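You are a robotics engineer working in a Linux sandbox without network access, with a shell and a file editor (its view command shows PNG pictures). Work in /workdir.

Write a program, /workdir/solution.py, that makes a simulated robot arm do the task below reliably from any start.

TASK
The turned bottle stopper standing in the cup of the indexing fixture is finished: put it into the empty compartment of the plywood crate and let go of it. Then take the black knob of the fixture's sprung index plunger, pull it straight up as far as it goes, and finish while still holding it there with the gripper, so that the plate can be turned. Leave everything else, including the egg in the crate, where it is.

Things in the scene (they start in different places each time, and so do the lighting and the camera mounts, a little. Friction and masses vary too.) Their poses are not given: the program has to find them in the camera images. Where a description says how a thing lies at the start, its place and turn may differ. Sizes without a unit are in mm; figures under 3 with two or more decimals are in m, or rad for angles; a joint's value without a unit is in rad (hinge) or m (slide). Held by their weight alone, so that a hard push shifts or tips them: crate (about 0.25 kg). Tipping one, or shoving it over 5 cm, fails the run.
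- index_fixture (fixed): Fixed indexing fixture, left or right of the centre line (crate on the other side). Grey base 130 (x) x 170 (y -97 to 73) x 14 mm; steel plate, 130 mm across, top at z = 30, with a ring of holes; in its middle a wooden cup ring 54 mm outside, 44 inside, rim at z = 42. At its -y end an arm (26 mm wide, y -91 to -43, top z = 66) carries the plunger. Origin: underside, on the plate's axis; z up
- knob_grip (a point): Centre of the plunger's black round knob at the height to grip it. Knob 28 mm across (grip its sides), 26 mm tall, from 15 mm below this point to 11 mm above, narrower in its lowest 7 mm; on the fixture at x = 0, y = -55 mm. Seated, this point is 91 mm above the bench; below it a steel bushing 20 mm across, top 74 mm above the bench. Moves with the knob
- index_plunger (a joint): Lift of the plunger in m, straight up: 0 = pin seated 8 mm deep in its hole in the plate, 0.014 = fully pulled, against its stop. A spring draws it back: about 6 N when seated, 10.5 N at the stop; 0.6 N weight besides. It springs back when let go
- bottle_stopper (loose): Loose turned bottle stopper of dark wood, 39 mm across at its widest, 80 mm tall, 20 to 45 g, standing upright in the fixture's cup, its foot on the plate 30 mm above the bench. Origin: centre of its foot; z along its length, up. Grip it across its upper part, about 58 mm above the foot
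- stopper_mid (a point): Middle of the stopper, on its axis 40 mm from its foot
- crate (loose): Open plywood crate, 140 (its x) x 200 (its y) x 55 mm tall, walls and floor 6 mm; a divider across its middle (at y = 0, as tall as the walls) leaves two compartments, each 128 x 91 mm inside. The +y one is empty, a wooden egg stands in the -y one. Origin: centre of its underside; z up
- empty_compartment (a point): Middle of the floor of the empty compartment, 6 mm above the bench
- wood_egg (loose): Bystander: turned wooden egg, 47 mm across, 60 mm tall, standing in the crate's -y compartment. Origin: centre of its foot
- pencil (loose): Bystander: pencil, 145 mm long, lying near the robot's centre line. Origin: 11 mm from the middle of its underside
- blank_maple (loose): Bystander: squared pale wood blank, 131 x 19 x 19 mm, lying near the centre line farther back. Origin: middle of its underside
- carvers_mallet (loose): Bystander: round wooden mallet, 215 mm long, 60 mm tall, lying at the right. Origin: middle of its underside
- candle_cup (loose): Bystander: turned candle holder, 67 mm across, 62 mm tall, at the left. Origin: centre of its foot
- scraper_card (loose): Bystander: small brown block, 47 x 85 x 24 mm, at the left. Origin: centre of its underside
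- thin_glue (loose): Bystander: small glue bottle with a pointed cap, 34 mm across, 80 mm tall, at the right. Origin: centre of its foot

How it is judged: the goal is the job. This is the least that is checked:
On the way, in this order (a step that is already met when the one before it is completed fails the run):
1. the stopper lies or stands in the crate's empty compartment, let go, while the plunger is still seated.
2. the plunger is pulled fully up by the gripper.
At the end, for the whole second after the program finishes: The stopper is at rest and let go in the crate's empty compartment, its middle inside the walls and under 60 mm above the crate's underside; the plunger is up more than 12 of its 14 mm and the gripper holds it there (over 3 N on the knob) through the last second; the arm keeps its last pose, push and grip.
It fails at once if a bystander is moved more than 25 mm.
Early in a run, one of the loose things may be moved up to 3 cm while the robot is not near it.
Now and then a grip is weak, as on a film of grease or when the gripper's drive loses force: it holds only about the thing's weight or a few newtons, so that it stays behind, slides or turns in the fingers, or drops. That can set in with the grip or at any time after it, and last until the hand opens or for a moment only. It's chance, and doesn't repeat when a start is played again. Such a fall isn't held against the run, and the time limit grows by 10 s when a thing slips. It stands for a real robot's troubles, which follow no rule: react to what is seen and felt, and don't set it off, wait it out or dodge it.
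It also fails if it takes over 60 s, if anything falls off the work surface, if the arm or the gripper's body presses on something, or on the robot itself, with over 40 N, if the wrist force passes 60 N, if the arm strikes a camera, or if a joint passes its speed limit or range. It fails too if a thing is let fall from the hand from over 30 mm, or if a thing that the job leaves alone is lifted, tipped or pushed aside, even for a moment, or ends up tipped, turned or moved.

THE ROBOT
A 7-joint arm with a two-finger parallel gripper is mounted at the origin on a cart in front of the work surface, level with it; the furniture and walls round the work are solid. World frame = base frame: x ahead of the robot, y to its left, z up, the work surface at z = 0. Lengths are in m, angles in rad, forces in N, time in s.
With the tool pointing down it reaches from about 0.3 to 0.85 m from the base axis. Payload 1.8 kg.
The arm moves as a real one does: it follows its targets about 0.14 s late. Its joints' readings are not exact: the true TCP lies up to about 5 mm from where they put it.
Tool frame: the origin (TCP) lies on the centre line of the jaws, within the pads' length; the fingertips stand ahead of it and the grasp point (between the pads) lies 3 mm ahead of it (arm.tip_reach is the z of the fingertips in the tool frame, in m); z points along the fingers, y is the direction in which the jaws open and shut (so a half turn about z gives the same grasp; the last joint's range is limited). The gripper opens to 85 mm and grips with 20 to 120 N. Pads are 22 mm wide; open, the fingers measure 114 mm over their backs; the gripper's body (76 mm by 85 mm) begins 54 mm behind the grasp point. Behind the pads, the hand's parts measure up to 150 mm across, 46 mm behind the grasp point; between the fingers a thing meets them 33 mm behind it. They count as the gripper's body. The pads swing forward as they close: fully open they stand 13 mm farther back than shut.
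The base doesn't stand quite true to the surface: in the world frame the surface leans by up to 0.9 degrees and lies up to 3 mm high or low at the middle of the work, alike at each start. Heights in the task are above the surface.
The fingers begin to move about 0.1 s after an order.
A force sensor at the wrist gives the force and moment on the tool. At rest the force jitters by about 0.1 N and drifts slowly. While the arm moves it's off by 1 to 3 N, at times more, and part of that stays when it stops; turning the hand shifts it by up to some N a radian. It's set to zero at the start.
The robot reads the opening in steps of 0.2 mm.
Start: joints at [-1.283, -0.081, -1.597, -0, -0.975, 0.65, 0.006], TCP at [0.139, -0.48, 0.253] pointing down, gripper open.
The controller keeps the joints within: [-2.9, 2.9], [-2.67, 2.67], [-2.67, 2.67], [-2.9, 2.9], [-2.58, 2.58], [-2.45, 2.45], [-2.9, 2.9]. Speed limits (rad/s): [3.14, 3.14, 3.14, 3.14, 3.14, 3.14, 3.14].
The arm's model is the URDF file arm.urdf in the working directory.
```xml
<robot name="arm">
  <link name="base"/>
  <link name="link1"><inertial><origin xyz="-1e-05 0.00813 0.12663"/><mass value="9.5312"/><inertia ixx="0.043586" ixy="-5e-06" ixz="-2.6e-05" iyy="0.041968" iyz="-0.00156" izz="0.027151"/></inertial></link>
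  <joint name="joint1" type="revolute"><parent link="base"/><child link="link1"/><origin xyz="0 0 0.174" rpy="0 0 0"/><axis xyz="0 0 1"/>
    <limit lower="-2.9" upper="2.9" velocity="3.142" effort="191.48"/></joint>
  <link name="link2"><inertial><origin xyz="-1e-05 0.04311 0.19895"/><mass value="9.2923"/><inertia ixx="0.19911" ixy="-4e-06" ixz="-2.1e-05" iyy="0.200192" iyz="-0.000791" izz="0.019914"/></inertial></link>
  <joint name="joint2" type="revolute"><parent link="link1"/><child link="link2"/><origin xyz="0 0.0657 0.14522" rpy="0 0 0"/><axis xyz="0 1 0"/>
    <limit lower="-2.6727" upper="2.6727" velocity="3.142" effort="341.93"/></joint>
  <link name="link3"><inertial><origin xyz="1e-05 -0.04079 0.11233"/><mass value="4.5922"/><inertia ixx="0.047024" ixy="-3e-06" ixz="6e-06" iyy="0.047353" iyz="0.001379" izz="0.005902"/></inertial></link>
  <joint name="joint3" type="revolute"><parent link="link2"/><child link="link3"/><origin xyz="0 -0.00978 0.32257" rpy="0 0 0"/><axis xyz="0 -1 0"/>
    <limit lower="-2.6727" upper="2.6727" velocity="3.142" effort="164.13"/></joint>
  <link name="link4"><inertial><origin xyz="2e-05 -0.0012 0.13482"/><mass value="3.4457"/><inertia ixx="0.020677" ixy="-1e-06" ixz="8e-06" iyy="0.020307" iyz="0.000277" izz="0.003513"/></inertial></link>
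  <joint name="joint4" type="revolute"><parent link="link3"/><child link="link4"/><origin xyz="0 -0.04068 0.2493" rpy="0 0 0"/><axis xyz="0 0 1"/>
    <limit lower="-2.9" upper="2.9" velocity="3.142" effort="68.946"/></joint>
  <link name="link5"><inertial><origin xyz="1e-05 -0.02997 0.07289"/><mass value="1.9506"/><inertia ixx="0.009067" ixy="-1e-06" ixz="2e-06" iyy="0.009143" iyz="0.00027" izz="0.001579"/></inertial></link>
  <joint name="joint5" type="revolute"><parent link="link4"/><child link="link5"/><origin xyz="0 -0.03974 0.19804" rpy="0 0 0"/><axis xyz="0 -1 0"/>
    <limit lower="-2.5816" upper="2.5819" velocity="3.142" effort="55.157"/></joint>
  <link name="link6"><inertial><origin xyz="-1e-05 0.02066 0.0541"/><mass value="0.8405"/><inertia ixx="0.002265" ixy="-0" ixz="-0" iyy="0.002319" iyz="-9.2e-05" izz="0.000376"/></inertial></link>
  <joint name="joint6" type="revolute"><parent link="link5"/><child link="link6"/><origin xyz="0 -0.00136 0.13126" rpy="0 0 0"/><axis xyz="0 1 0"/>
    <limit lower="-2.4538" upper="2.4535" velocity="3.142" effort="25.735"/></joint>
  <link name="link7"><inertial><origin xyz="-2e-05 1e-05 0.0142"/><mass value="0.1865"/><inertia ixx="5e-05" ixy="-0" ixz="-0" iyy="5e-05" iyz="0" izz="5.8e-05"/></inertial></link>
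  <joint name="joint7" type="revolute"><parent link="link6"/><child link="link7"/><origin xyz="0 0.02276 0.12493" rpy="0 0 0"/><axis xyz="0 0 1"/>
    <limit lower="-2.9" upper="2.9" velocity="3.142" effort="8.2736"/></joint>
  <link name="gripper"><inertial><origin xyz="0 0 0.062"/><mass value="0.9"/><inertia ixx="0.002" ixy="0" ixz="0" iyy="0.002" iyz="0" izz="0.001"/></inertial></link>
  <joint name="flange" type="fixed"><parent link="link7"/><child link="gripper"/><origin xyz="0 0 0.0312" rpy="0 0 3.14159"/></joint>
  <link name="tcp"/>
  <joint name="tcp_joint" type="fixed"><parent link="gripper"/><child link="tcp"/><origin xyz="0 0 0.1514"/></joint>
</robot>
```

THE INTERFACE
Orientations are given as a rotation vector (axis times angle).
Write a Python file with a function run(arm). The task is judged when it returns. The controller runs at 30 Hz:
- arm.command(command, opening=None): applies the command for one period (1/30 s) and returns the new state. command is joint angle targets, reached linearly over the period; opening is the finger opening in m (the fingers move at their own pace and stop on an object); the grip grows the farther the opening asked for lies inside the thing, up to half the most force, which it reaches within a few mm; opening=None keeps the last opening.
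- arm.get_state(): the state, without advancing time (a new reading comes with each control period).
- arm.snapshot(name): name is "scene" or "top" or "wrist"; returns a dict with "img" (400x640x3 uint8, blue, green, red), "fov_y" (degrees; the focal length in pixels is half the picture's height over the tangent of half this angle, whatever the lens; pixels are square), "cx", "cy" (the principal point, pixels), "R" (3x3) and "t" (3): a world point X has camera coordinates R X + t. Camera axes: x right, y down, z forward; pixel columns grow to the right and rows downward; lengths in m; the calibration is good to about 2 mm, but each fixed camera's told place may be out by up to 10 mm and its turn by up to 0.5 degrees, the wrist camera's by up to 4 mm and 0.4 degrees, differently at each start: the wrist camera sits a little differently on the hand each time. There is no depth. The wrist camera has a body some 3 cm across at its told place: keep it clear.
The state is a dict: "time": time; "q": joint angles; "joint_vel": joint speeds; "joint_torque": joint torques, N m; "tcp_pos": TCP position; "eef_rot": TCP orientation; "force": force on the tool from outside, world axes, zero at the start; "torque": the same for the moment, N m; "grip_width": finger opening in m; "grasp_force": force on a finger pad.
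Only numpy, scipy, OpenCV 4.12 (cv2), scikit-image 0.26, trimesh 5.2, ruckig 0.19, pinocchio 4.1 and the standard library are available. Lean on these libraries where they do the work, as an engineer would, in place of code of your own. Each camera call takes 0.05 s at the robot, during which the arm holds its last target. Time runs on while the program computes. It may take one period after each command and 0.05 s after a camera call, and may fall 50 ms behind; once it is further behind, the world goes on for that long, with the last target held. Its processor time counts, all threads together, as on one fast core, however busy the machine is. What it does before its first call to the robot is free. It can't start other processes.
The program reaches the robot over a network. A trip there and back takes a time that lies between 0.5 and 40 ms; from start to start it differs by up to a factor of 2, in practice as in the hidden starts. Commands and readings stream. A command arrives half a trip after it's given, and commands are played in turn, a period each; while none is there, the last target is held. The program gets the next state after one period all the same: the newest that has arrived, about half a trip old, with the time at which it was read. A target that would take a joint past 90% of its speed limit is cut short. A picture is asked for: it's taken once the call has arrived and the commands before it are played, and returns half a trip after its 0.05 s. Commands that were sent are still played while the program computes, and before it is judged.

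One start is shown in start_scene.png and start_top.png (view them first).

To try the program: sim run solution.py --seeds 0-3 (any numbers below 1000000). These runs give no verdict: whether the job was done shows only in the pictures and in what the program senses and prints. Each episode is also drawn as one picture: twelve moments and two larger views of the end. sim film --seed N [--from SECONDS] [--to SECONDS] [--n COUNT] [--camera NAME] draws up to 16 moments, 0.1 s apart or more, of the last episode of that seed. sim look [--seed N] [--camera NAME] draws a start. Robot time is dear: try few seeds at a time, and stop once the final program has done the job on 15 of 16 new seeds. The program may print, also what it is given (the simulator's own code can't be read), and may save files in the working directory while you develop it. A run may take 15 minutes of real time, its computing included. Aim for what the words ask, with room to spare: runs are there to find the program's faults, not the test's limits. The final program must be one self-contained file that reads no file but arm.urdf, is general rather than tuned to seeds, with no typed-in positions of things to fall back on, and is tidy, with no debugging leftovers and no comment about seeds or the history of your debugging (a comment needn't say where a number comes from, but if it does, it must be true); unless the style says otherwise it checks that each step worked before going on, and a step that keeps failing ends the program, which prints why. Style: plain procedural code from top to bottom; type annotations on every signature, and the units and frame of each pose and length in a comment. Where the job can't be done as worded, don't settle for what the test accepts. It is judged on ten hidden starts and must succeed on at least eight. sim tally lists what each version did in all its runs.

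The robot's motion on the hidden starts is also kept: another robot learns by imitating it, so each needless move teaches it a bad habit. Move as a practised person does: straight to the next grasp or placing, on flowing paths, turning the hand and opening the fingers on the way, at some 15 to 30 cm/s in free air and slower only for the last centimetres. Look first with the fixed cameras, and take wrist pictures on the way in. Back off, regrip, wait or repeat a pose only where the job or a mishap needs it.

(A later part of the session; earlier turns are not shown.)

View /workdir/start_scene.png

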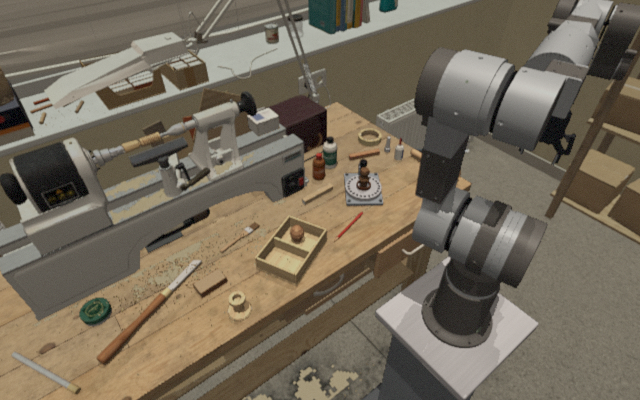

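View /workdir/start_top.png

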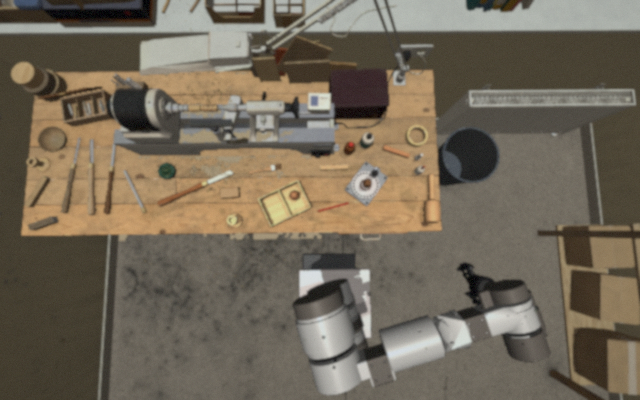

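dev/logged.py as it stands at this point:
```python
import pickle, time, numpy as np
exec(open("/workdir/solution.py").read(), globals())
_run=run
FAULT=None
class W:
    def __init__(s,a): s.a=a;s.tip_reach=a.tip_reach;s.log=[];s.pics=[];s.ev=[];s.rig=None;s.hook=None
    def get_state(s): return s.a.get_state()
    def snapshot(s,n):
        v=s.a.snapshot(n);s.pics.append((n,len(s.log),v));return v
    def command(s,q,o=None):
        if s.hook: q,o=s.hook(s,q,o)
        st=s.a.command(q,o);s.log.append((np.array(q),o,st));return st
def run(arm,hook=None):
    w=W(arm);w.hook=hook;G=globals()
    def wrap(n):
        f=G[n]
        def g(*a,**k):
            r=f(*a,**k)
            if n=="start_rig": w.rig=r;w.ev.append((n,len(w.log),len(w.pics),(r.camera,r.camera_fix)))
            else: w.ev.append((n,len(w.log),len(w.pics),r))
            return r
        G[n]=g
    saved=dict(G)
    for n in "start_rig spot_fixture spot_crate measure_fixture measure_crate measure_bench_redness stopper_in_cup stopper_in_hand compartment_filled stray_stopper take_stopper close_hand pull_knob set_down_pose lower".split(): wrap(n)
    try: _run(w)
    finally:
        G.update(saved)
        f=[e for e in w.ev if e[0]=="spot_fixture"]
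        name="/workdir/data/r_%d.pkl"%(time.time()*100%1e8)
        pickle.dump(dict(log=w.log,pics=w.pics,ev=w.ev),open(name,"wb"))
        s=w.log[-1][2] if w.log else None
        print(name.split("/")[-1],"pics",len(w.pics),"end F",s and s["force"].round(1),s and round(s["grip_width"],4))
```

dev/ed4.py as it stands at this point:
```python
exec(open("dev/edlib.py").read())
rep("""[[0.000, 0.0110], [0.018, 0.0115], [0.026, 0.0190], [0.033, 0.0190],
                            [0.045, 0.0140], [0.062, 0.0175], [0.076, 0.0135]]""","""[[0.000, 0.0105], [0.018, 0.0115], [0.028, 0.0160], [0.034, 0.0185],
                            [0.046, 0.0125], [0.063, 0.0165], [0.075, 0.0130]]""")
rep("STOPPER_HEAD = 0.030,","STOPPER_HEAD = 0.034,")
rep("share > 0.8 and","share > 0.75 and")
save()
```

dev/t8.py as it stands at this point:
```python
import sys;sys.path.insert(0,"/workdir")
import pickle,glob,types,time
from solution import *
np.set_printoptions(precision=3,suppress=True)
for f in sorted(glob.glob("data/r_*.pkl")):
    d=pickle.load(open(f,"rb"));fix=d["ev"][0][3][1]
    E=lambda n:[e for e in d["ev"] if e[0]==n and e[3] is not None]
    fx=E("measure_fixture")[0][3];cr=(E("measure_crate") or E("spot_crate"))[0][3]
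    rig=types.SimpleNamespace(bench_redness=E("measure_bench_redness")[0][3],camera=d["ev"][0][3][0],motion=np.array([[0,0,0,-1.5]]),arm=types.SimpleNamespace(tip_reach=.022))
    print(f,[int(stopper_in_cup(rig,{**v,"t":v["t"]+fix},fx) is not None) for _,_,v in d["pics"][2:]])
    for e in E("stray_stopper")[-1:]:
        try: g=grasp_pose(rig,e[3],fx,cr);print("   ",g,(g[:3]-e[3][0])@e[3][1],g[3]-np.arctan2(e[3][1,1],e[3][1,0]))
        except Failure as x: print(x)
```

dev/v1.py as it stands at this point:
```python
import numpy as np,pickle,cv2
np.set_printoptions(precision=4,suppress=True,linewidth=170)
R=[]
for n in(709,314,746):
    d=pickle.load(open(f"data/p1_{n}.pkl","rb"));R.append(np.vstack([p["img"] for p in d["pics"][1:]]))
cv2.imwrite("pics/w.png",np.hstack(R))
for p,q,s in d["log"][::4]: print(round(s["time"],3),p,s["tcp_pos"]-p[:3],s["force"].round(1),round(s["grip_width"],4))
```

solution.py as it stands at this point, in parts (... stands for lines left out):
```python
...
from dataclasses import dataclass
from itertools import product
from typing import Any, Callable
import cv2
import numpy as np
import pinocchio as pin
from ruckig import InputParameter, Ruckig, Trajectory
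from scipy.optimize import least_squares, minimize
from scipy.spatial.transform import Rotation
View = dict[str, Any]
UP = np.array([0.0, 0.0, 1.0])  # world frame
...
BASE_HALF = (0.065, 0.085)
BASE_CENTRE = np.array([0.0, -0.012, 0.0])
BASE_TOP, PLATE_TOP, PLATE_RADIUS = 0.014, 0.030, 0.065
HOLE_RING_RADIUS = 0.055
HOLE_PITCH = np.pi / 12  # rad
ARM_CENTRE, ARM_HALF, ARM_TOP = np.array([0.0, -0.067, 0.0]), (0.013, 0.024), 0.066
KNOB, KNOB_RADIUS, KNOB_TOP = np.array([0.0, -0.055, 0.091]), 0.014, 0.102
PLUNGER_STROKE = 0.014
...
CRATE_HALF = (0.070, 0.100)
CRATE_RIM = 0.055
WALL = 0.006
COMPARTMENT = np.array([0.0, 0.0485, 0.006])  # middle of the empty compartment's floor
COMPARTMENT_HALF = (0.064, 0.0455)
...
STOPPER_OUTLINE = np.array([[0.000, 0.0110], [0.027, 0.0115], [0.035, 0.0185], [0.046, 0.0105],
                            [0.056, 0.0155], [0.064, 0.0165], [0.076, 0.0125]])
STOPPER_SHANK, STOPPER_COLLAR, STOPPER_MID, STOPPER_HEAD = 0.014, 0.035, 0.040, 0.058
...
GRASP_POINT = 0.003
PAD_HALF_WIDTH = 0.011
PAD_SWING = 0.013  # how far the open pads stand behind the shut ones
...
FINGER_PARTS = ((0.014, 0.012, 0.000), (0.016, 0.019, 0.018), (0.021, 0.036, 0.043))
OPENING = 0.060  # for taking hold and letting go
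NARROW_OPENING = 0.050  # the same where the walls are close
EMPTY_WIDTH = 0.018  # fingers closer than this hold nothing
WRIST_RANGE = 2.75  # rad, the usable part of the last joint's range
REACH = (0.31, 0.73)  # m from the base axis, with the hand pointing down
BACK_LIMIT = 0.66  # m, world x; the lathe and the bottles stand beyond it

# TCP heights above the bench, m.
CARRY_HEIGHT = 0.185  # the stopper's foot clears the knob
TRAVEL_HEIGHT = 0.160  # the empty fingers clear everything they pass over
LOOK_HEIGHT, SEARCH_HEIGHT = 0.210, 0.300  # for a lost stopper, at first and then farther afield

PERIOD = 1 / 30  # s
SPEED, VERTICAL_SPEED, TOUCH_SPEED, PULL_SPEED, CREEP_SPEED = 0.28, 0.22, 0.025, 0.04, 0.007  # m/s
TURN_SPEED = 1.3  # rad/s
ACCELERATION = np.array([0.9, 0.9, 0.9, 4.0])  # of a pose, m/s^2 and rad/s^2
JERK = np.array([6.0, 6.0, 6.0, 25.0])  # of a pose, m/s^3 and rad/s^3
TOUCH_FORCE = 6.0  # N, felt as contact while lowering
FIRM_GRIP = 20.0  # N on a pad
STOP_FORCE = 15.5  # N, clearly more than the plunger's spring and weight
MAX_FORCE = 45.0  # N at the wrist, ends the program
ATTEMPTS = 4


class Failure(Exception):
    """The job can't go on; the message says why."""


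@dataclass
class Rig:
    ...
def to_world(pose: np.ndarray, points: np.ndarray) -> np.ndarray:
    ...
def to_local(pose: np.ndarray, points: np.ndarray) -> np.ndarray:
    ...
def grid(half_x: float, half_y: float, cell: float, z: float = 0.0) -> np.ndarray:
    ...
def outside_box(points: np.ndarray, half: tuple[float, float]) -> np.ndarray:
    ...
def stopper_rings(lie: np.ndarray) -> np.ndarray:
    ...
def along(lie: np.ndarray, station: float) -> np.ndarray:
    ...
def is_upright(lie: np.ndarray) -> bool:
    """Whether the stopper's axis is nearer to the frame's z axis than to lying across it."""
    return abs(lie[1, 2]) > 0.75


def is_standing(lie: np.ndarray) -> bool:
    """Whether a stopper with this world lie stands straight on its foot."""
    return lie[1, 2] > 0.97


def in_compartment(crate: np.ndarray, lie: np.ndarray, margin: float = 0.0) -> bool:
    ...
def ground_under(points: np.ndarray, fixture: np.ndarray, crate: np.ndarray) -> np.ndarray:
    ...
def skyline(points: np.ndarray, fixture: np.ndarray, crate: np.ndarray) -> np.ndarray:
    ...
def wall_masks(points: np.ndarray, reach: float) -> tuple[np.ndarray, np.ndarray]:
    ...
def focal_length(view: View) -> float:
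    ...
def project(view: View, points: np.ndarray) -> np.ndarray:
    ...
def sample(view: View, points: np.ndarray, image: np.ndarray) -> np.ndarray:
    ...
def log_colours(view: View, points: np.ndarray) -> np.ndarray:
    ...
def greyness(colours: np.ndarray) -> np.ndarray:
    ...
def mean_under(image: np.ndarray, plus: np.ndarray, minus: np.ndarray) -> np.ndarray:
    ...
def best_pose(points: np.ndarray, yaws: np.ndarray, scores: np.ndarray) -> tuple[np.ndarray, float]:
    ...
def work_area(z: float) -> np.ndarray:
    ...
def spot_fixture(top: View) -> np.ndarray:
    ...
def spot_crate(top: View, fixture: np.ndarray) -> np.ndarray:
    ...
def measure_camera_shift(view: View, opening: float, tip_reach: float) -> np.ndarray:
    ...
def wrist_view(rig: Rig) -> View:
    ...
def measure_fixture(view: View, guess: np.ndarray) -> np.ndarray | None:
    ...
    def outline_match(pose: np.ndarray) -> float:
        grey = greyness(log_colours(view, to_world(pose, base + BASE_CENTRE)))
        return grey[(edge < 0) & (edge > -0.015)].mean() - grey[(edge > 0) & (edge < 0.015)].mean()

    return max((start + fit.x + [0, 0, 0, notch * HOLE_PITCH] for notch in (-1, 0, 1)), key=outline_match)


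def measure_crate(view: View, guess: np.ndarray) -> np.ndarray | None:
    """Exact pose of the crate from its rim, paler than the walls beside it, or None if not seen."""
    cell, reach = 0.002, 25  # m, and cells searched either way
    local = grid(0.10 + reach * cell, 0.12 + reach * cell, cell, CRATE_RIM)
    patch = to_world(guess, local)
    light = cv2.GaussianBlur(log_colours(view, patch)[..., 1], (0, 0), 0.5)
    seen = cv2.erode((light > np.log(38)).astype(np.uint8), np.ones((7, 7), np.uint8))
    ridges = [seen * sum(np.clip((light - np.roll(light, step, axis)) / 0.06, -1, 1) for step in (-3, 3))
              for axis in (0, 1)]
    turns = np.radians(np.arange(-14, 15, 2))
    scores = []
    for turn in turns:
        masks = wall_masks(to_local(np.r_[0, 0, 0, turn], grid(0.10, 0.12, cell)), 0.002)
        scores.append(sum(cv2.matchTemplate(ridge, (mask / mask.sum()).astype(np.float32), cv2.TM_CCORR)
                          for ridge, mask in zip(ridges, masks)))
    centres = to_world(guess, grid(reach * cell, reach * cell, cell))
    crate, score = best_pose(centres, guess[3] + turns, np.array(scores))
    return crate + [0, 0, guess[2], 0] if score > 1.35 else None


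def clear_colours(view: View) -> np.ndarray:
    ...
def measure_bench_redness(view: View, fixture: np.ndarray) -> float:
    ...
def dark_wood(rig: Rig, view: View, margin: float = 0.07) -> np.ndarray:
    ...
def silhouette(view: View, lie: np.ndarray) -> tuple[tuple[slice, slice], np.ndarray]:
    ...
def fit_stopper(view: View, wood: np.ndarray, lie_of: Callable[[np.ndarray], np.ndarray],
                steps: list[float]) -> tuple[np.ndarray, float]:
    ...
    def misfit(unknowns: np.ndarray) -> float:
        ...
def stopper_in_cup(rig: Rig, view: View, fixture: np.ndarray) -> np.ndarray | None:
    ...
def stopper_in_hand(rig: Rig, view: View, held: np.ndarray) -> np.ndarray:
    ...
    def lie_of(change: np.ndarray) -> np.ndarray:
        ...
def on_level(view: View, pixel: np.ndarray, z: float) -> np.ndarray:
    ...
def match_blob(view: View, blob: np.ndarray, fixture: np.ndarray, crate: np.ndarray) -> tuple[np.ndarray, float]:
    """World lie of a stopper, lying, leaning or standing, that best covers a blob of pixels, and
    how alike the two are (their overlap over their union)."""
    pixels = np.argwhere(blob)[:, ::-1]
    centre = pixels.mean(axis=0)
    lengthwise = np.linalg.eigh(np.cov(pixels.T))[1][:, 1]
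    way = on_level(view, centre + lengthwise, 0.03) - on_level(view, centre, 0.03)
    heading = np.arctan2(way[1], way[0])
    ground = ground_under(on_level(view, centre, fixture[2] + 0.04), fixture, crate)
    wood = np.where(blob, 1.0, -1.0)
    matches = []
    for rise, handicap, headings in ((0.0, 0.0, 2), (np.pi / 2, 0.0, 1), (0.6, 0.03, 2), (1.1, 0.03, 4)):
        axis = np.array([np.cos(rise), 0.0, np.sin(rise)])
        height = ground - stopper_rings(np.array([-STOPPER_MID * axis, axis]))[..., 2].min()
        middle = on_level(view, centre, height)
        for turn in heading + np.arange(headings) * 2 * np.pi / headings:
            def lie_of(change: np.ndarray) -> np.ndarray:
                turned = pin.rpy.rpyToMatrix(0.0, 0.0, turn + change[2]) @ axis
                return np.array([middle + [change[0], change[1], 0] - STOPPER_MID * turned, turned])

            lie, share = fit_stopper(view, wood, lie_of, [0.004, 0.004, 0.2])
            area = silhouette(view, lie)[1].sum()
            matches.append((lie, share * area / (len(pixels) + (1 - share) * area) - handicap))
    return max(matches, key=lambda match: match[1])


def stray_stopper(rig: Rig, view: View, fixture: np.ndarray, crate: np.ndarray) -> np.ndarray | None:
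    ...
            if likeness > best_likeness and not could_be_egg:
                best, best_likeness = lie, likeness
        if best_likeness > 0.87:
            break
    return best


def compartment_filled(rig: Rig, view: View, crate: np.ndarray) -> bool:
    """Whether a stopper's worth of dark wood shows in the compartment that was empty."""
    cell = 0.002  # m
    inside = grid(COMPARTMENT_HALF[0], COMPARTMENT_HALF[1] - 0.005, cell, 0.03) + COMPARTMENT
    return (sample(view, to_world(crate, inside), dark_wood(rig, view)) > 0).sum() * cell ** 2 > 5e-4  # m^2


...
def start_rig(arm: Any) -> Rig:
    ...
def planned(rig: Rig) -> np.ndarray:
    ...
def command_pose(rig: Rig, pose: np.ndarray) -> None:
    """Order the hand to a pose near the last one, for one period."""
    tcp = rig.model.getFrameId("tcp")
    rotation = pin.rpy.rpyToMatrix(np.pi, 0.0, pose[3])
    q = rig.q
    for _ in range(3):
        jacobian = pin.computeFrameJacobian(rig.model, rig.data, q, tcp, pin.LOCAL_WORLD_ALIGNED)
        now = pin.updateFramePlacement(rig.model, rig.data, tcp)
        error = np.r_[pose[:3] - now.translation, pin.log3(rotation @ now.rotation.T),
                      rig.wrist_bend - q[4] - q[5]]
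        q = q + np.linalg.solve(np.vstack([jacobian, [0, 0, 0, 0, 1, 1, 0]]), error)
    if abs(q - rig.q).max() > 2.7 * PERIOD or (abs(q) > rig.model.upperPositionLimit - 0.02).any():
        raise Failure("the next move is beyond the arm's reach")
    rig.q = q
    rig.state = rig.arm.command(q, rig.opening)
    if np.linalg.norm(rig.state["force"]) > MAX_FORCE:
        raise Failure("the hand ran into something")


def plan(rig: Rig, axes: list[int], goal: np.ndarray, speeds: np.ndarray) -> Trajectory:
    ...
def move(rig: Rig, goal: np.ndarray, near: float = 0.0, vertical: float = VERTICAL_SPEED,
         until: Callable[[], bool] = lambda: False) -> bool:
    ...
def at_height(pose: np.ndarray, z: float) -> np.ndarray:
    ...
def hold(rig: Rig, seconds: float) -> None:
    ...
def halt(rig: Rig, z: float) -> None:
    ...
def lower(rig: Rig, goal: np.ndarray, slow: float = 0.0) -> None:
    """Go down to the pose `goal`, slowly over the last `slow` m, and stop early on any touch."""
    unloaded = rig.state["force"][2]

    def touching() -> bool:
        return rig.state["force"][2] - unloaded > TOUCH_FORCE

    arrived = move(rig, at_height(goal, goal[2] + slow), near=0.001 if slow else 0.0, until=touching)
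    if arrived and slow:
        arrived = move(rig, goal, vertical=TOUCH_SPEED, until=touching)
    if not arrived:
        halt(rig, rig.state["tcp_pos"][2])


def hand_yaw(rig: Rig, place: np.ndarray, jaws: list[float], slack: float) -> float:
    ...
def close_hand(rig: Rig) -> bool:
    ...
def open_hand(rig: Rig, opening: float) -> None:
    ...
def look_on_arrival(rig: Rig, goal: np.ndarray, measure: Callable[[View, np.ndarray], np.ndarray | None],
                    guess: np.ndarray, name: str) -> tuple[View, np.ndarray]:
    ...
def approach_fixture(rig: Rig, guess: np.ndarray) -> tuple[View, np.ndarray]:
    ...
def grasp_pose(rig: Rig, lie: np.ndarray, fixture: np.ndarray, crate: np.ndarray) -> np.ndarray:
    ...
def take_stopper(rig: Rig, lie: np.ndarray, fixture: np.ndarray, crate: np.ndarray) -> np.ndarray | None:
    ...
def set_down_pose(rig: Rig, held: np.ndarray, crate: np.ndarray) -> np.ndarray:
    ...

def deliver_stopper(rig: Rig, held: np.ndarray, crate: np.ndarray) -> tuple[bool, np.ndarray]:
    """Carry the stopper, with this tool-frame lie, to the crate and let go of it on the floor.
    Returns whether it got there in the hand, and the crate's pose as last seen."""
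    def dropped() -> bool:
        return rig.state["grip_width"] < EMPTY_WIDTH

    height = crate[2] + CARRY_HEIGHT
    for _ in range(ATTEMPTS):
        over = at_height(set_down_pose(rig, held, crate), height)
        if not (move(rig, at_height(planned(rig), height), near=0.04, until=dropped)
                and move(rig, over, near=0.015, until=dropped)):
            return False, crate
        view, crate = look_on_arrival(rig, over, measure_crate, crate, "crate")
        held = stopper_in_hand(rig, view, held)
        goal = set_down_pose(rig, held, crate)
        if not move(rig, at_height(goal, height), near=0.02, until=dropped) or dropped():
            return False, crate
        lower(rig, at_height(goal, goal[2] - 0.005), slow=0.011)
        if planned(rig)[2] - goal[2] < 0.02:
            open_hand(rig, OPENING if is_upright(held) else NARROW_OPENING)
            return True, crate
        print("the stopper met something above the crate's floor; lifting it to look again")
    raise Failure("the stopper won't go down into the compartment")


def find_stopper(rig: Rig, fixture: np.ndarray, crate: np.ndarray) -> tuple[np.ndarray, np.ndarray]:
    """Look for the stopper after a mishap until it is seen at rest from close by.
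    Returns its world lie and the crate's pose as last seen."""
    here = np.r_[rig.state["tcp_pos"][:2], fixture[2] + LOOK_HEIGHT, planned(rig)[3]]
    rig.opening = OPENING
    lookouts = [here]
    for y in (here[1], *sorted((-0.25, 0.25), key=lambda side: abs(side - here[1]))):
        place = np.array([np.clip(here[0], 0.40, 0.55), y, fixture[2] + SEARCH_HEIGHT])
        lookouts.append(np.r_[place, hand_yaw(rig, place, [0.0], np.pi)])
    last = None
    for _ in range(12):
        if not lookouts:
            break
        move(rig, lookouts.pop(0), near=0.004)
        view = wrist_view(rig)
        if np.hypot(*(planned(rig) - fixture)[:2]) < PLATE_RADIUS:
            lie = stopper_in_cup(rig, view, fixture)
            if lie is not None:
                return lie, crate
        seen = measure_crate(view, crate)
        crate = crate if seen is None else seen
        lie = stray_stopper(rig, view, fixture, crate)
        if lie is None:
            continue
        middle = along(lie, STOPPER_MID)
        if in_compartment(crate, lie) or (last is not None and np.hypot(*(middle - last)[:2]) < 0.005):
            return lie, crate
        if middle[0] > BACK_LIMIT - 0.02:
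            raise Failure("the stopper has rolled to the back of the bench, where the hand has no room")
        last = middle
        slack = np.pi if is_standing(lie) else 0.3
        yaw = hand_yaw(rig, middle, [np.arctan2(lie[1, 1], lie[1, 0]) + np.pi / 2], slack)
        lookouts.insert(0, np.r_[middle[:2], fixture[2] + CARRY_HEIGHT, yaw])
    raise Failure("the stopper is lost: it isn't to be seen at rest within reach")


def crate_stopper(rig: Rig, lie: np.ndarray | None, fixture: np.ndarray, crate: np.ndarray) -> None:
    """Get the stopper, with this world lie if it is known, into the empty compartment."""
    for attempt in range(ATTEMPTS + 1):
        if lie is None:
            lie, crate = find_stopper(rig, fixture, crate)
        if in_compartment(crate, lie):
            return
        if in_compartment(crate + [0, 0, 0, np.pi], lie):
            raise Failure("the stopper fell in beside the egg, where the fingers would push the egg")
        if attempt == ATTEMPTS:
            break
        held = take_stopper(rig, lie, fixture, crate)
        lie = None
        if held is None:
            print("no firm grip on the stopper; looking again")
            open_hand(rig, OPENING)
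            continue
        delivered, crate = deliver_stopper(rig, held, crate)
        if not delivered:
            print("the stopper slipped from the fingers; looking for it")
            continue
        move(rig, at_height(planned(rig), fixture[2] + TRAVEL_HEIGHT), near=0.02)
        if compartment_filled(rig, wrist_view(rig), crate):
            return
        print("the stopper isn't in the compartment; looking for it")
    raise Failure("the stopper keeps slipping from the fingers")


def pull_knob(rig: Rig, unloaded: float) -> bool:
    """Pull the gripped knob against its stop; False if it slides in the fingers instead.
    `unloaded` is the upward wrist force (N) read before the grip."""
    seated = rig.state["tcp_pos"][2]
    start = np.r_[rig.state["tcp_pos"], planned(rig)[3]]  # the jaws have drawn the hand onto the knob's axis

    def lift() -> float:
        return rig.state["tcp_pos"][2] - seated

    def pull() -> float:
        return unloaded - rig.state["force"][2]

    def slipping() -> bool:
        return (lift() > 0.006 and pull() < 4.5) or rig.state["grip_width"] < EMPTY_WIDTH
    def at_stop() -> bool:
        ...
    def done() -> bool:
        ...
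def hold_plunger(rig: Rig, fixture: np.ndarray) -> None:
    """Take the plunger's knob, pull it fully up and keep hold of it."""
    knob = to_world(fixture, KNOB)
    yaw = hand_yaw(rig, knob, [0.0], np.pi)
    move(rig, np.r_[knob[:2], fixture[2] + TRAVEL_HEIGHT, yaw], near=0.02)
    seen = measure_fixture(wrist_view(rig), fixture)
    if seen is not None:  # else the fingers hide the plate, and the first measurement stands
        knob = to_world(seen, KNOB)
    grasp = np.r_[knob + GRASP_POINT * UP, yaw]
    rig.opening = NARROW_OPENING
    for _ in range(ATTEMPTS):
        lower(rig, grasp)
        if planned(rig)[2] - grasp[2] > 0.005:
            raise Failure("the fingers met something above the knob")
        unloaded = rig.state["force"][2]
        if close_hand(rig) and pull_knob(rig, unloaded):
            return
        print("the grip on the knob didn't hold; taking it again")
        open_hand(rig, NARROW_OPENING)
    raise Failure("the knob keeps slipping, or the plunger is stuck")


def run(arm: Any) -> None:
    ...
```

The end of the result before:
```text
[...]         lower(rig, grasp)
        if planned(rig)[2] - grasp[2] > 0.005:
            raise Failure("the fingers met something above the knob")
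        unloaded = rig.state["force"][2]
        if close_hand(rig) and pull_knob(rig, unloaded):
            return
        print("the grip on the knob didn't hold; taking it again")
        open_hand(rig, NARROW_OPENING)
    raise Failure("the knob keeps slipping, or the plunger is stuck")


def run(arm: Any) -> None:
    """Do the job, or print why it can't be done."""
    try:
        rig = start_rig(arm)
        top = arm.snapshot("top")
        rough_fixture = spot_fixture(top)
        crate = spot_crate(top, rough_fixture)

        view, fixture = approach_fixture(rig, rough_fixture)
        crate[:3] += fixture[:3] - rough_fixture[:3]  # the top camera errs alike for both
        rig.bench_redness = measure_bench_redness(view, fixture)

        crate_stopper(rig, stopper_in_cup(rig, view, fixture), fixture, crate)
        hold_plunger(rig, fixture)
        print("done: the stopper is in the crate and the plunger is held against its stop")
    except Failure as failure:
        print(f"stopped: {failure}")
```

```bash
cd /workdir; cat > dev/ed9.py <<'E'
exec(open("dev/edlib.py").read())
fn("compartment_filled",'''
def compartment_filled(view: View, crate: np.ndarray) -> bool:
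    """Whether a stopper's worth of wood redder than the plywood shows in the +y compartment."""
    cell = 0.002  # m
    inside = grid(COMPARTMENT_HALF[0] - 0.004, COMPARTMENT_HALF[1] - 0.005, cell, 0.03) + COMPARTMENT
    _, green, red = cv2.split(sample(view, to_world(crate, inside), clear_colours(view)))
    redness = np.log(red[red > 26] / green[red > 26])
    return redness.size > 0 and (redness > np.median(redness) + 0.07).sum() * cell ** 2 > 4e-4  # m^2
''')
rep("compartment_filled(rig, wrist_view(rig), crate)","compartment_filled(wrist_view(rig), crate)")
rep('''    if abs(q - rig.q).max() > 2.7 * PERIOD or (abs(q) > rig.model.upperPositionLimit - 0.02).any():
        raise Failure("the next move is beyond the arm's reach")
    rig.q = q
    rig.state = rig.arm.command(q, rig.opening)
''','''    if np.linalg.norm(error) > 0.002 or (abs(q) > rig.model.upperPositionLimit - 0.02).any():
        raise Failure("the next move is beyond the arm's reach")
    rig.q = rig.q + (q - rig.q) / max(abs(q - rig.q).max() / (JOINT_SPEED * PERIOD), 1)
    rig.state = rig.arm.command(rig.q, rig.opening)
''')
rep("TURN_SPEED = 1.3  # rad/s","TURN_SPEED, JOINT_SPEED = 1.3, 2.4  # rad/s")
rep("0.28, 0.22, 0.025,","0.28, 0.22, 0.03,")
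rep("slow=0.011","slow=0.016")
rep("near=0.001 if slow","near=0.002 if slow")
save()
E
python3 dev/ed9.py; cat > dev/t9.py <<'E'
import sys;sys.path.insert(0,"/workdir")
import pickle,glob
src=open("solution.py").read().replace("    return redness.size > 0","    print([int((redness>np.median(redness)+m).sum()*4) for m in (.04,.07,.1,.15)],end=' ')\n    return redness.size > 0");exec(src)
for f in sorted(glob.glob("data/r_*.pkl")):
    d=pickle.load(open(f,"rb"));fix=d["ev"][0][3][1];V=lambda k:{**d["pics"][k-1][2],"t":d["pics"][k-1][2]["t"]+fix}
    for n,i,k,r in d["ev"]:
        if n=="measure_crate" and r is not None: cr=r
        if n=="compartment_filled": print(f,compartment_filled(V(k),cr))
for n in(709,314,746):
    d=pickle.load(open(f"data/p1_{n}.pkl","rb"));v=d["pics"][6];c=measure_crate(v,np.array([*d["cr"][:2],0,d["cr"][2]]));print("empty",compartment_filled(v,c))
E
python3 dev/t9.py; sed -n 175,400p solution.py
```

```text
[2112, 2004, 1948, 1880] data/r_21524990.pkl True
[2108, 1988, 1944, 1868] data/r_21525038.pkl True
[2072, 1964, 1924, 1880] data/r_21525068.pkl True
[2132, 2020, 1992, 1908] data/r_21525730.pkl True
[2048, 1944, 1892, 1828] data/r_21537969.pkl True
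[2368, 2028, 1956, 1876] data/r_21538024.pkl True
[2116, 2004, 1956, 1908] data/r_21538404.pkl True
[2040, 1956, 1880, 1772] data/r_21553925.pkl True
[2228, 2008, 1916, 1828] data/r_21554932.pkl True
[2232, 2064, 2004, 1904] data/r_21584835.pkl True
[2236, 2068, 1996, 1868] data/r_21590451.pkl True
[2072, 1800, 1172, 320] data/r_21612294.pkl True
[2140, 1988, 1880, 1204] data/r_21618135.pkl True
[24, 0, 0, 0] empty False
[20, 0, 0, 0] empty False
[164, 8, 0, 0] empty False

# ---------------------------------------------------------------- pictures

def focal_length(view: View) -> float:
    """The camera's focal length in pixels."""
    return view["img"].shape[0] / 2 / np.tan(np.radians(view["fov_y"]) / 2)


def project(view: View, points: np.ndarray) -> np.ndarray:
    """Pixel (column, row) of world points (m)."""
    seen = points @ view["R"].T + view["t"]
    return focal_length(view) * seen[..., :2] / seen[..., 2:] + [view["cx"], view["cy"]]


def sample(view: View, points: np.ndarray, image: np.ndarray) -> np.ndarray:
    """Values of an image of the view at a grid of world points (m); zero beyond its edges."""
    return cv2.remap(image, project(view, points).astype(np.float32), None, cv2.INTER_LINEAR)


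def log_colours(view: View, points: np.ndarray) -> np.ndarray:
    """Log blue, green and red at a grid of world points (m): shadows cancel in their differences."""
    return np.log(sample(view, points, view["img"]).astype(np.float32) + 8)


def greyness(colours: np.ndarray) -> np.ndarray:
    """From log colours: 0 for wood, rising to 1 for steel."""
    return np.clip((colours[..., 0] - colours[..., 2] + 0.5) / 0.4, 0, 1)


def mean_under(image: np.ndarray, plus: np.ndarray, minus: np.ndarray) -> np.ndarray:
    """At every place in the image, its mean under one mask less its mean under another."""
    kernel = plus / plus.sum() - minus / minus.sum()
    return cv2.filter2D(image.astype(np.float32), -1, kernel.astype(np.float32))


def best_pose(points: np.ndarray, yaws: np.ndarray, scores: np.ndarray) -> tuple[np.ndarray, float]:
    """The best pose, and its score, out of one score map over a world grid (m) per yaw (rad)."""
    turn, row, column = np.unravel_index(scores.argmax(), scores.shape)
    return np.r_[points[row, column, :2], 0.0, yaws[turn]], float(scores.max())


def work_area(z: float) -> np.ndarray:
    """World grid (m) over the arm's reach in front of it, about as fine as the top camera's pixels."""
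    return grid(0.28, 0.50, 0.004, z) + [0.52, 0.0, 0.0]


def spot_fixture(top: View) -> np.ndarray:
    """Rough pose of the fixture from the top camera: a grey rectangle on wood, knob at one end."""
    area = work_area(0.02)
    grey = greyness(log_colours(top, area))
    yaws = np.radians(np.arange(-90, 90, 5))
    scores = []
    for yaw in yaws:
        edge = outside_box(to_local(np.r_[0, 0, 0, yaw], grid(0.128, 0.128, 0.004)), BASE_HALF)
        scores.append(mean_under(grey, (edge < 0) & (edge > -0.03), (edge > 0) & (edge < 0.02)))
    base, score = best_pose(area, yaws, np.array(scores))
    if score < 0.5:
        raise Failure("the top camera doesn't show the fixture")
    ends = [base, base + [0, 0, 0, np.pi]]
    poses = [np.r_[to_world(end, -BASE_CENTRE), end[3]] for end in ends]
    knob_top = grid(0.006, 0.006, 0.002, 0.008) + KNOB
    return min(poses, key=lambda pose: log_colours(top, to_world(pose, knob_top)).mean())


def spot_crate(top: View, fixture: np.ndarray) -> np.ndarray:
    """Rough pose of the crate from the top camera: straight walls, pale plywood, egg at one end."""
    area = work_area(0.05)
    colours = cv2.GaussianBlur(log_colours(top, area), (0, 0), 0.7)
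    wood = colours[..., 2] - colours[..., 0] > 0.25
    wood &= outside_box(to_local(fixture, area) - BASE_CENTRE, BASE_HALF) > 0.01
    redness = colours[..., 2] - colours[..., 1]
    pale = np.clip((np.median(redness[wood]) - redness) / 0.08, 0, 1) * wood
    slope = np.stack(np.gradient(colours[..., 1]), axis=-1) / 0.05
    yaws = np.radians(np.arange(-90, 90, 5))
    scores = []
    for yaw in yaws:
        local = to_local(np.r_[0, 0, 0, yaw], grid(0.14, 0.14, 0.004))
        edge = outside_box(local, CRATE_HALF)
        across_x, across_y = (np.minimum(abs(slope @ normal), 1) for normal in
                              ([np.cos(yaw), np.sin(yaw)], [-np.sin(yaw), np.cos(yaw)]))
        scores.append(mean_under((across_x - across_y) * wood, *wall_masks(local, 0.007))
                      + 0.5 * mean_under(pale, edge < 0, (edge > 0.005) & (edge < 0.025)))
    on_bench = cv2.blur(wood.astype(np.float32), (31, 31), borderType=cv2.BORDER_CONSTANT)
    crate, score = best_pose(area, yaws, np.array(scores) * on_bench)
    if score < 0.55:
        raise Failure("the top camera doesn't show the crate")
    redness = cv2.GaussianBlur(redness, (0, 0), 2)
    return min([crate, crate + [0, 0, 0, np.pi]], key=lambda pose: redness[
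        outside_box(to_local(pose, area) - COMPARTMENT, COMPARTMENT_HALF) < -0.015].max())


def measure_camera_shift(view: View, opening: float, tip_reach: float) -> np.ndarray:
    """The wrist camera's true less its told place (m, tool frame), from the black faces of the
    pads, fully open at `opening` m. The view has the tool frame for its world."""
    tip, gap = tip_reach - PAD_SWING, opening / 2
    edges = []  # a point on a pad's edge and the way off the pad's face from it, tool frame
    for side in (-1, 1):
        edges += [[[PAD_HALF_WIDTH, side * gap, tip - back], [1, side / 2, 0]]
                  for back in np.linspace(0.002, 0.025, 12)]
        edges += [[[-PAD_HALF_WIDTH, side * gap, tip - back], [-1, -side / 2, 0]]
                  for back in np.linspace(0.002, 0.020, 8)]
        edges += [[[x, side * gap, tip], [0, -side, 1]] for x in np.linspace(-0.009, 0.009, 12)]
    points, outward = np.array(edges).transpose(1, 0, 2)
    light = np.sqrt(cv2.GaussianBlur(view["img"].astype(np.float32).mean(axis=2), (0, 0), 0.6))
    shift = np.zeros(3)
    for cell, count in ((0.001, 6), (0.00025, 4)):
        steps = np.arange(-count, count + 1) * cell
        shifts = shift + np.stack(np.meshgrid(steps, steps, steps), axis=-1).reshape(-1, 3)
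        on, off = (sample(view, points + step * outward - shifts[:, None], light) for step in (-0.0006, 0.0006))
        contrast = (off - on).mean(axis=1)
        shift = shifts[contrast.argmax()]
    if contrast.max() < 1.5:
        raise Failure("the wrist camera doesn't show the finger pads")
    return shift


def wrist_view(rig: Rig) -> View:
    """A wrist picture, with the camera's told place corrected."""
    view = rig.arm.snapshot("wrist")
    return {**view, "t": view["t"] + rig.camera_fix}


def measure_fixture(view: View, guess: np.ndarray) -> np.ndarray | None:
    """Exact pose of the fixture from the plate's ring of holes, or None if too few are seen."""
    patch = to_world(guess, grid(0.1, 0.1, 0.001, PLATE_TOP))
    light = cv2.GaussianBlur(log_colours(view, patch)[..., 1], (0, 0), 0.8)
    spots = cv2.morphologyEx(light, cv2.MORPH_BLACKHAT, cv2.getStructuringElement(cv2.MORPH_ELLIPSE, (11, 11)))
    _, _, stats, centres = cv2.connectedComponentsWithStats((spots > 0.4).astype(np.uint8))
    hole_sized = (stats[:, 4] > 15) & (stats[:, 4] < 65) & (stats[:, 2:4].max(axis=1) < 11)
    holes = centres[hole_sized, ::-1] * 0.001 - 0.1  # m, in the guessed frame
    middles = grid(0.04, 0.04, 0.002)[..., :2].reshape(-1, 2)
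    misses = np.linalg.norm(middles[:, None] - holes, axis=2) - HOLE_RING_RADIUS
    best = np.exp(-(misses / 0.003) ** 2).sum(axis=1).argmax()
    holes = holes[abs(misses[best]) < 0.003]
    if len(holes) < 10:
        return None
    bearings = np.arctan2(*(holes - middles[best]).T[::-1])
    turn = np.angle(np.exp(2j * np.pi * bearings / HOLE_PITCH).sum()) * HOLE_PITCH / (2 * np.pi)
    bearings = np.round((bearings - turn) / HOLE_PITCH) * HOLE_PITCH
    ring = np.c_[np.cos(bearings), np.sin(bearings), 0 * bearings] * HOLE_RING_RADIUS + PLATE_TOP * UP
    pixels = project(view, to_world(guess, np.c_[holes, ring[:, 2]]))
    start = np.r_[to_world(guess, np.r_[middles[best], 0.0]), guess[3] + turn]
    fit = least_squares(lambda step: (project(view, to_world(start + step, ring)) - pixels).ravel(),
                        np.zeros(4), loss="soft_l1", f_scale=0.5)
    if np.median(abs(fit.fun)) > 0.6:
        return None
    # The holes give the yaw only up to their pitch: the outline of the grey base settles it.
    base = grid(0.085, 0.105, 0.003, BASE_TOP)
    edge = outside_box(base, BASE_HALF)

    def outline_match(pose: np.ndarray) -> float:
        grey = greyness(log_colours(view, to_world(pose, base + BASE_CENTRE)))
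        return grey[(edge < 0) & (edge > -0.015)].mean() - grey[(edge > 0) & (edge < 0.015)].mean()

    return max((start + fit.x + [0, 0, 0, notch * HOLE_PITCH] for notch in (-1, 0, 1)), key=outline_match)


def measure_crate(view: View, guess: np.ndarray) -> np.ndarray | None:
    """Exact pose of the crate from its rim, paler than the walls beside it, or None if not seen."""
    cell, reach = 0.002, 25  # m, and cells searched either way
    local = grid(0.10 + reach * cell, 0.12 + reach * cell, cell, CRATE_RIM)
    patch = to_world(guess, local)
    light = cv2.GaussianBlur(log_colours(view, patch)[..., 1], (0, 0), 0.5)
    seen = cv2.erode((light > np.log(38)).astype(np.uint8), np.ones((7, 7), np.uint8))
    ridges = [seen * sum(np.clip((light - np.roll(light, step, axis)) / 0.06, -1, 1) for step in (-3, 3))
              for axis in (0, 1)]
    turns = np.radians(np.arange(-14, 15, 2))
    scores = []
    for turn in turns:
        masks = wall_masks(to_local(np.r_[0, 0, 0, turn], grid(0.10, 0.12, cell)), 0.002)
        scores.append(sum(cv2.matchTemplate(ridge, (mask / mask.sum()).astype(np.float32), cv2.TM_CCORR)
                          for ridge, mask in zip(ridges, masks)))
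    centres = to_world(guess, grid(reach * cell, reach * cell, cell))
    crate, score = best_pose(centres, guess[3] + turns, np.array(scores))
    return crate + [0, 0, guess[2], 0] if score > 1.35 else None


def clear_colours(view: View) -> np.ndarray:
    """A wrist picture, smoothed, less the veil of glare that shows on the black hand."""
    image = cv2.GaussianBlur(view["img"].astype(np.float32), (0, 0), 1.2)
    veil = 0.8 * np.percentile(image[::8, ::8], 4, axis=(0, 1)).astype(np.float32)
    return np.maximum(image - veil, 1)


def measure_bench_redness(view: View, fixture: np.ndarray) -> float:
    """Log(red / green) of the bare bench round the fixture in this light."""
    patch = to_world(fixture, grid(0.14, 0.16, 0.004))
    blue, green, red = sample(view, patch, clear_colours(view)).reshape(-1, 3).T
    wood = (red > 1.7 * blue) & (red > 50)
    return float(np.median(np.log(red[wood] / green[wood])))


def dark_wood(rig: Rig, view: View, margin: float = 0.07) -> np.ndarray:
    """Per pixel, +1 for wood whose redness is over the bench's by `margin`, -1 for paler things
    and for red paint, and 0 for the black hand, which may hide either."""
    _, green, red = cv2.split(clear_colours(view))
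    redness = np.log(red / green) - rig.bench_redness
    return np.clip(np.minimum(redness - margin, 0.45 - redness) / 0.03, -1, 1) * (red > 26)


def silhouette(view: View, lie: np.ndarray) -> tuple[tuple[slice, slice], np.ndarray]:
    """The window of the picture that holds a stopper with this world lie, and its mask there."""
    rings = project(view, stopper_rings(lie))
    size = view["img"].shape[1::-1]
    low = np.clip(rings.min(axis=(0, 1)) - 1, 0, np.subtract(size, 1)).astype(int)
    high = np.clip(rings.max(axis=(0, 1)) + 2, low + 1, size).astype(int)
    mask = np.zeros((high - low)[::-1], np.uint8)
    corners = np.round((rings - low) * 16).astype(np.int32)
    for ring in range(len(corners) - 1):
        cv2.fillConvexPoly(mask, cv2.convexHull(corners[ring:ring + 2].reshape(-1, 2)), 1, shift=4)
    return np.s_[low[1]:high[1], low[0]:high[0]], mask


def fit_stopper(view: View, wood: np.ndarray, lie_of: Callable[[np.ndarray], np.ndarray],
                steps: list[float]) -> tuple[np.ndarray, float]:
    """Fit the stopper's outline to a picture's dark_wood map.

    `lie_of` turns unknowns, zero at first and of about the size of `steps` (m or rad), into a lie
    in the view's world. Returns the lie, and the share of dark wood in what shows within it.
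    """
    def misfit(unknowns: np.ndarray) -> float:
        window, mask = silhouette(view, lie_of(unknowns * steps))
        return -float((wood[window] * mask).sum())

    count = len(steps)
    fit = minimize(misfit, np.zeros(count), method="Nelder-Mead", options={
```

```bash
cd /workdir; cat > dev/ed10.py <<'E'
exec(open("dev/edlib.py").read())
rep("    if score < 0.5:","    if score < 0.4:")
rep("ATTEMPTS = 4\n","ATTEMPTS = 4\nBLACK = 26  # a wrist pixel with less red than this, glare taken off, shows the hand\n")
rep("* (red > 26)","* (red > BLACK)")
rep("red[red > 26] / green[red > 26]","red[red > BLACK] / green[red > BLACK]")
rep("    shift = np.zeros(3)\n    for cell, count in ((0.001, 6), (0.00025, 4)):","    shift = np.zeros(3)\n    for cell, count in ((0.001, 6), (0.00025, 4)):  # m, and cells searched either way")
rep("(stats[:, 2:4].max(axis=1) < 11)\n","(stats[:, 2:4].max(axis=1) < 11)  # mm^2, mm\n")
rep('''    """Whether the stopper's axis is nearer to the frame's z axis than to lying across it."""''','''    """Whether the stopper's axis is within about 0.7 rad of the z axis of its lie's frame."""''')
rep("""Whether a stopper with this world lie stands straight on its foot.""","""Whether a stopper with this world lie stands straight up.""")
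rep("    def lift() -> float:\n        return rig.state[\"tcp_pos\"][2] - seated\n","    def lift() -> float:\n        return rig.state[\"tcp_pos\"][2] - seated  # m, world z\n")
rep("        return unloaded - rig.state[\"force\"][2]\n","        return unloaded - rig.state[\"force\"][2]  # N\n")
rep("    height = crate[2] + CARRY_HEIGHT\n","    height = crate[2] + CARRY_HEIGHT  # m, world z\n")
rep("    knob = to_world(fixture, KNOB)\n    yaw","    knob = to_world(fixture, KNOB)  # m, world frame\n    yaw")
rep("    last = None\n","    last = None  # m, world frame, the stopper's middle in the picture before\n")
rep("    for rise, handicap, headings in (","    # The axis's rise from level (rad), a handicap for the less likely lies, and headings to try.\n    for rise, handicap, headings in (")
save()
E
python3 dev/ed10.py; mkdir -p data/old; mv data/r_*.pkl data/old/; sim run dev/logged.py --seeds 200-207 | grep -v -e printed -e drawn; python3 dev/t3.py | tr -s ' ' | tr '\n' ';' | sed 's/data\//\n/g'
```

```text
seed 200: ran (14.13 s, 0.12 s of it while the program computed)
  peaks (forces smoothed over 0.04 s; joint_speed as a share of its limit): {'wrist_N': 23.62, 'joint_speed': 0.28}
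    done: the stopper is in the crate and the plunger is held against its stop
    r_21634234.pkl pics 6 end F [  5.9   1.5 -22.9] 0.0263
seed 201: ran (14.13 s, 0.15 s of it while the program computed)
  peaks (forces smoothed over 0.04 s; joint_speed as a share of its limit): {'wrist_N': 23.84, 'joint_speed': 0.28}
    done: the stopper is in the crate and the plunger is held against its stop
    r_21633578.pkl pics 6 end F [  6.1   1.9 -22.2] 0.0263
seed 202: ran (13.32 s, 0.28 s of it while the program computed)
  peaks (forces smoothed over 0.04 s; joint_speed as a share of its limit): {'wrist_N': 25.91, 'joint_speed': 0.28}
    done: the stopper is in the crate and the plunger is held against its stop
    r_21633414.pkl pics 6 end F [  5.8  -0.7 -21.9] 0.0261
seed 203: ran (13.69 s, 0.16 s of it while the program computed)
  peaks (forces smoothed over 0.04 s; joint_speed as a share of its limit): {'wrist_N': 22.11, 'joint_speed': 0.27}
    done: the stopper is in the crate and the plunger is held against its stop
    r_21633985.pkl pics 6 end F [  5.1   1.6 -21.6] 0.0263
seed 204: ran (15.43 s, 0.15 s of it while the program computed)
  peaks (forces smoothed over 0.04 s; joint_speed as a share of its limit): {'wrist_N': 20.65, 'joint_speed': 0.3}
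    done: the stopper is in the crate and the plunger is held against its stop
    r_21636544.pkl pics 6 end F [  5.    2.4 -19.8] 0.0261
seed 205: ran (14.12 s, 0.25 s of it while the program computed)
  peaks (forces smoothed over 0.04 s; joint_speed as a share of its limit): {'wrist_N': 23.73, 'joint_speed': 0.32}
    done: the stopper is in the crate and the plunger is held against its stop
    r_21636948.pkl pics 6 end F [  5.8   0.1 -22. ] 0.0261
seed 206: ran (16.42 s, 0.14 s of it while the program computed)
  peaks (forces smoothed over 0.04 s; joint_speed as a share of its limit): {'wrist_N': 21.43, 'joint_speed': 0.28}
    the stopper slipped from the fingers; looking for it
    done: the stopper is in the crate and the plunger is held against its stop
    r_21639213.pkl pics 7 end F [  5.3   0.4 -21. ] 0.0261
seed 207: ran (14.06 s, 0.33 s of it while the program computed)
  peaks (forces smoothed over 0.04 s; joint_speed as a share of its limit): {'wrist_N': 22.78, 'joint_speed': 0.28}
    done: the stopper is in the crate and the plunger is held against its stop
    r_21637297.pkl pics 6 end F [  5.1   0.5 -22.3] 0.0263
8 run

r_21633414.pkl; knob dark [4.09, 5.14]; top crate 1.26 second 0.79; notch [0.4, 0.84, 0.44] holes 18 res 0.08; cup share 0.99 [ 1.5 0.2 30. ]; d [-3.6 8.7 1.1 1.1]; crate score 2.28 second 1.69 [-0.001 -0.004 -0.001 0. ]; notch [0.37, 0.56, 0.28] holes 16 res 0.1; d [ 0.2 -0.7 0.6 0.1];
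r_21633578.pkl; knob dark [4.3, 5.29]; top crate 1.56 second 0.95; notch [0.4, 0.89, 0.44] holes 18 res 0.07; cup share 0.99 [ 0.7 -0.8 30. ]; d [-2.2 1.3 0.6 -0.9]; crate score 2.43 second 1.74 [ 0.002 -0.006 -0.001 0.035]; notch [0.31, 0.54, 0.24] holes 11 res 0.08; d [1. 0. 0.7 0.1];
r_21633985.pkl; knob dark [3.94, 5.11]; top crate 0.99 second 0.72; notch [0.43, 0.82, 0.44] holes 19 res 0.1; cup share 0.99 [ 0.6 1.2 30. ]; d [ 3.2 -8.9 0.5 -1.1]; crate score 2.18 second 1.74 [ 0. -0.006 -0.001 -0.07 ]; notch [0.23, 0.45, 0.2] holes 16 res 0.17; d [ 0.3 -0.1 0.1 0.1];
r_21634234.pkl; knob dark [4.08, 5.21]; top crate 0.97 second 0.72; notch [0.39, 0.77, 0.4] holes 19 res 0.1; cup share 0.99 [-1.4 -0.7 30. ]; d [ 6.8 15.6 0.1 2.3]; crate score 2.26 second 1.76 [ 0.003 -0.006 -0. -0.035]; notch [0.33, 0.66, 0.29] holes 11 res 0.06; d [-1.4 -0.7 0.8 -0. ];
r_21636544.pkl; knob dark [4.02, 5.24]; top crate 1.25 second 0.87; notch [0.33, 0.84, 0.41] holes 19 res 0.13; cup share 1.0 [ 0.1 -0.7 30. ]; d [-9.4 15.8 1.3 0.3]; crate score 2.06 second 1.74 [ 0.007 -0.016 -0.001 -0.035]; notch [0.26, 0.62, 0.31] holes 11 res 0.13; d [ 0.6 -1.4 1.9 -0.1];
r_21636948.pkl; knob dark [3.81, 5.04]; top crate 1.32 second 0.98; notch [0.42, 0.87, 0.43] holes 19 res 0.11; cup share 1.0 [ 1.8 1.2 30. ]; d [ 3.6 4.7 1.4 -1. ]; crate score 2.27 second 1.43 [-0.011 -0.004 -0.001 0.035]; notch [0.27, 0.63, 0.25] holes 11 res 0.06; d [-0.3 -0.5 1.4 -0.2];
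r_21637297.pkl; knob dark [3.91, 4.82]; top crate 1.12 second 0.75; notch [0.4, 0.79, 0.4] holes 18 res 0.11; cup share 1.0 [ 0.9 0.5 30. ]; d [7.7 7.8 0.7 0.9]; crate score 2.43 second 1.59 [ 0.005 -0.005 -0.001 -0.035]; notch [0.34, 0.61, 0.31] holes 13 res 0.16; d [ 1. 0.2 -0.5 0. ];
r_21639213.pkl; knob dark [4.2, 4.92]; top crate 1.11 second 0.92; notch [0.39, 0.78, 0.4] holes 19 res 0.09; cup share 0.98 [-0.3 0.9 30. ]; d [5.6 7.9 1. 1.7]; crate score 2.4 second 1.48 [ 0. -0.013 -0.001 0.035]; notch [0.28, 0.58, 0.2] holes 12 res 0.1; d [-0.9 -0.3 0.8 -0.1];
```

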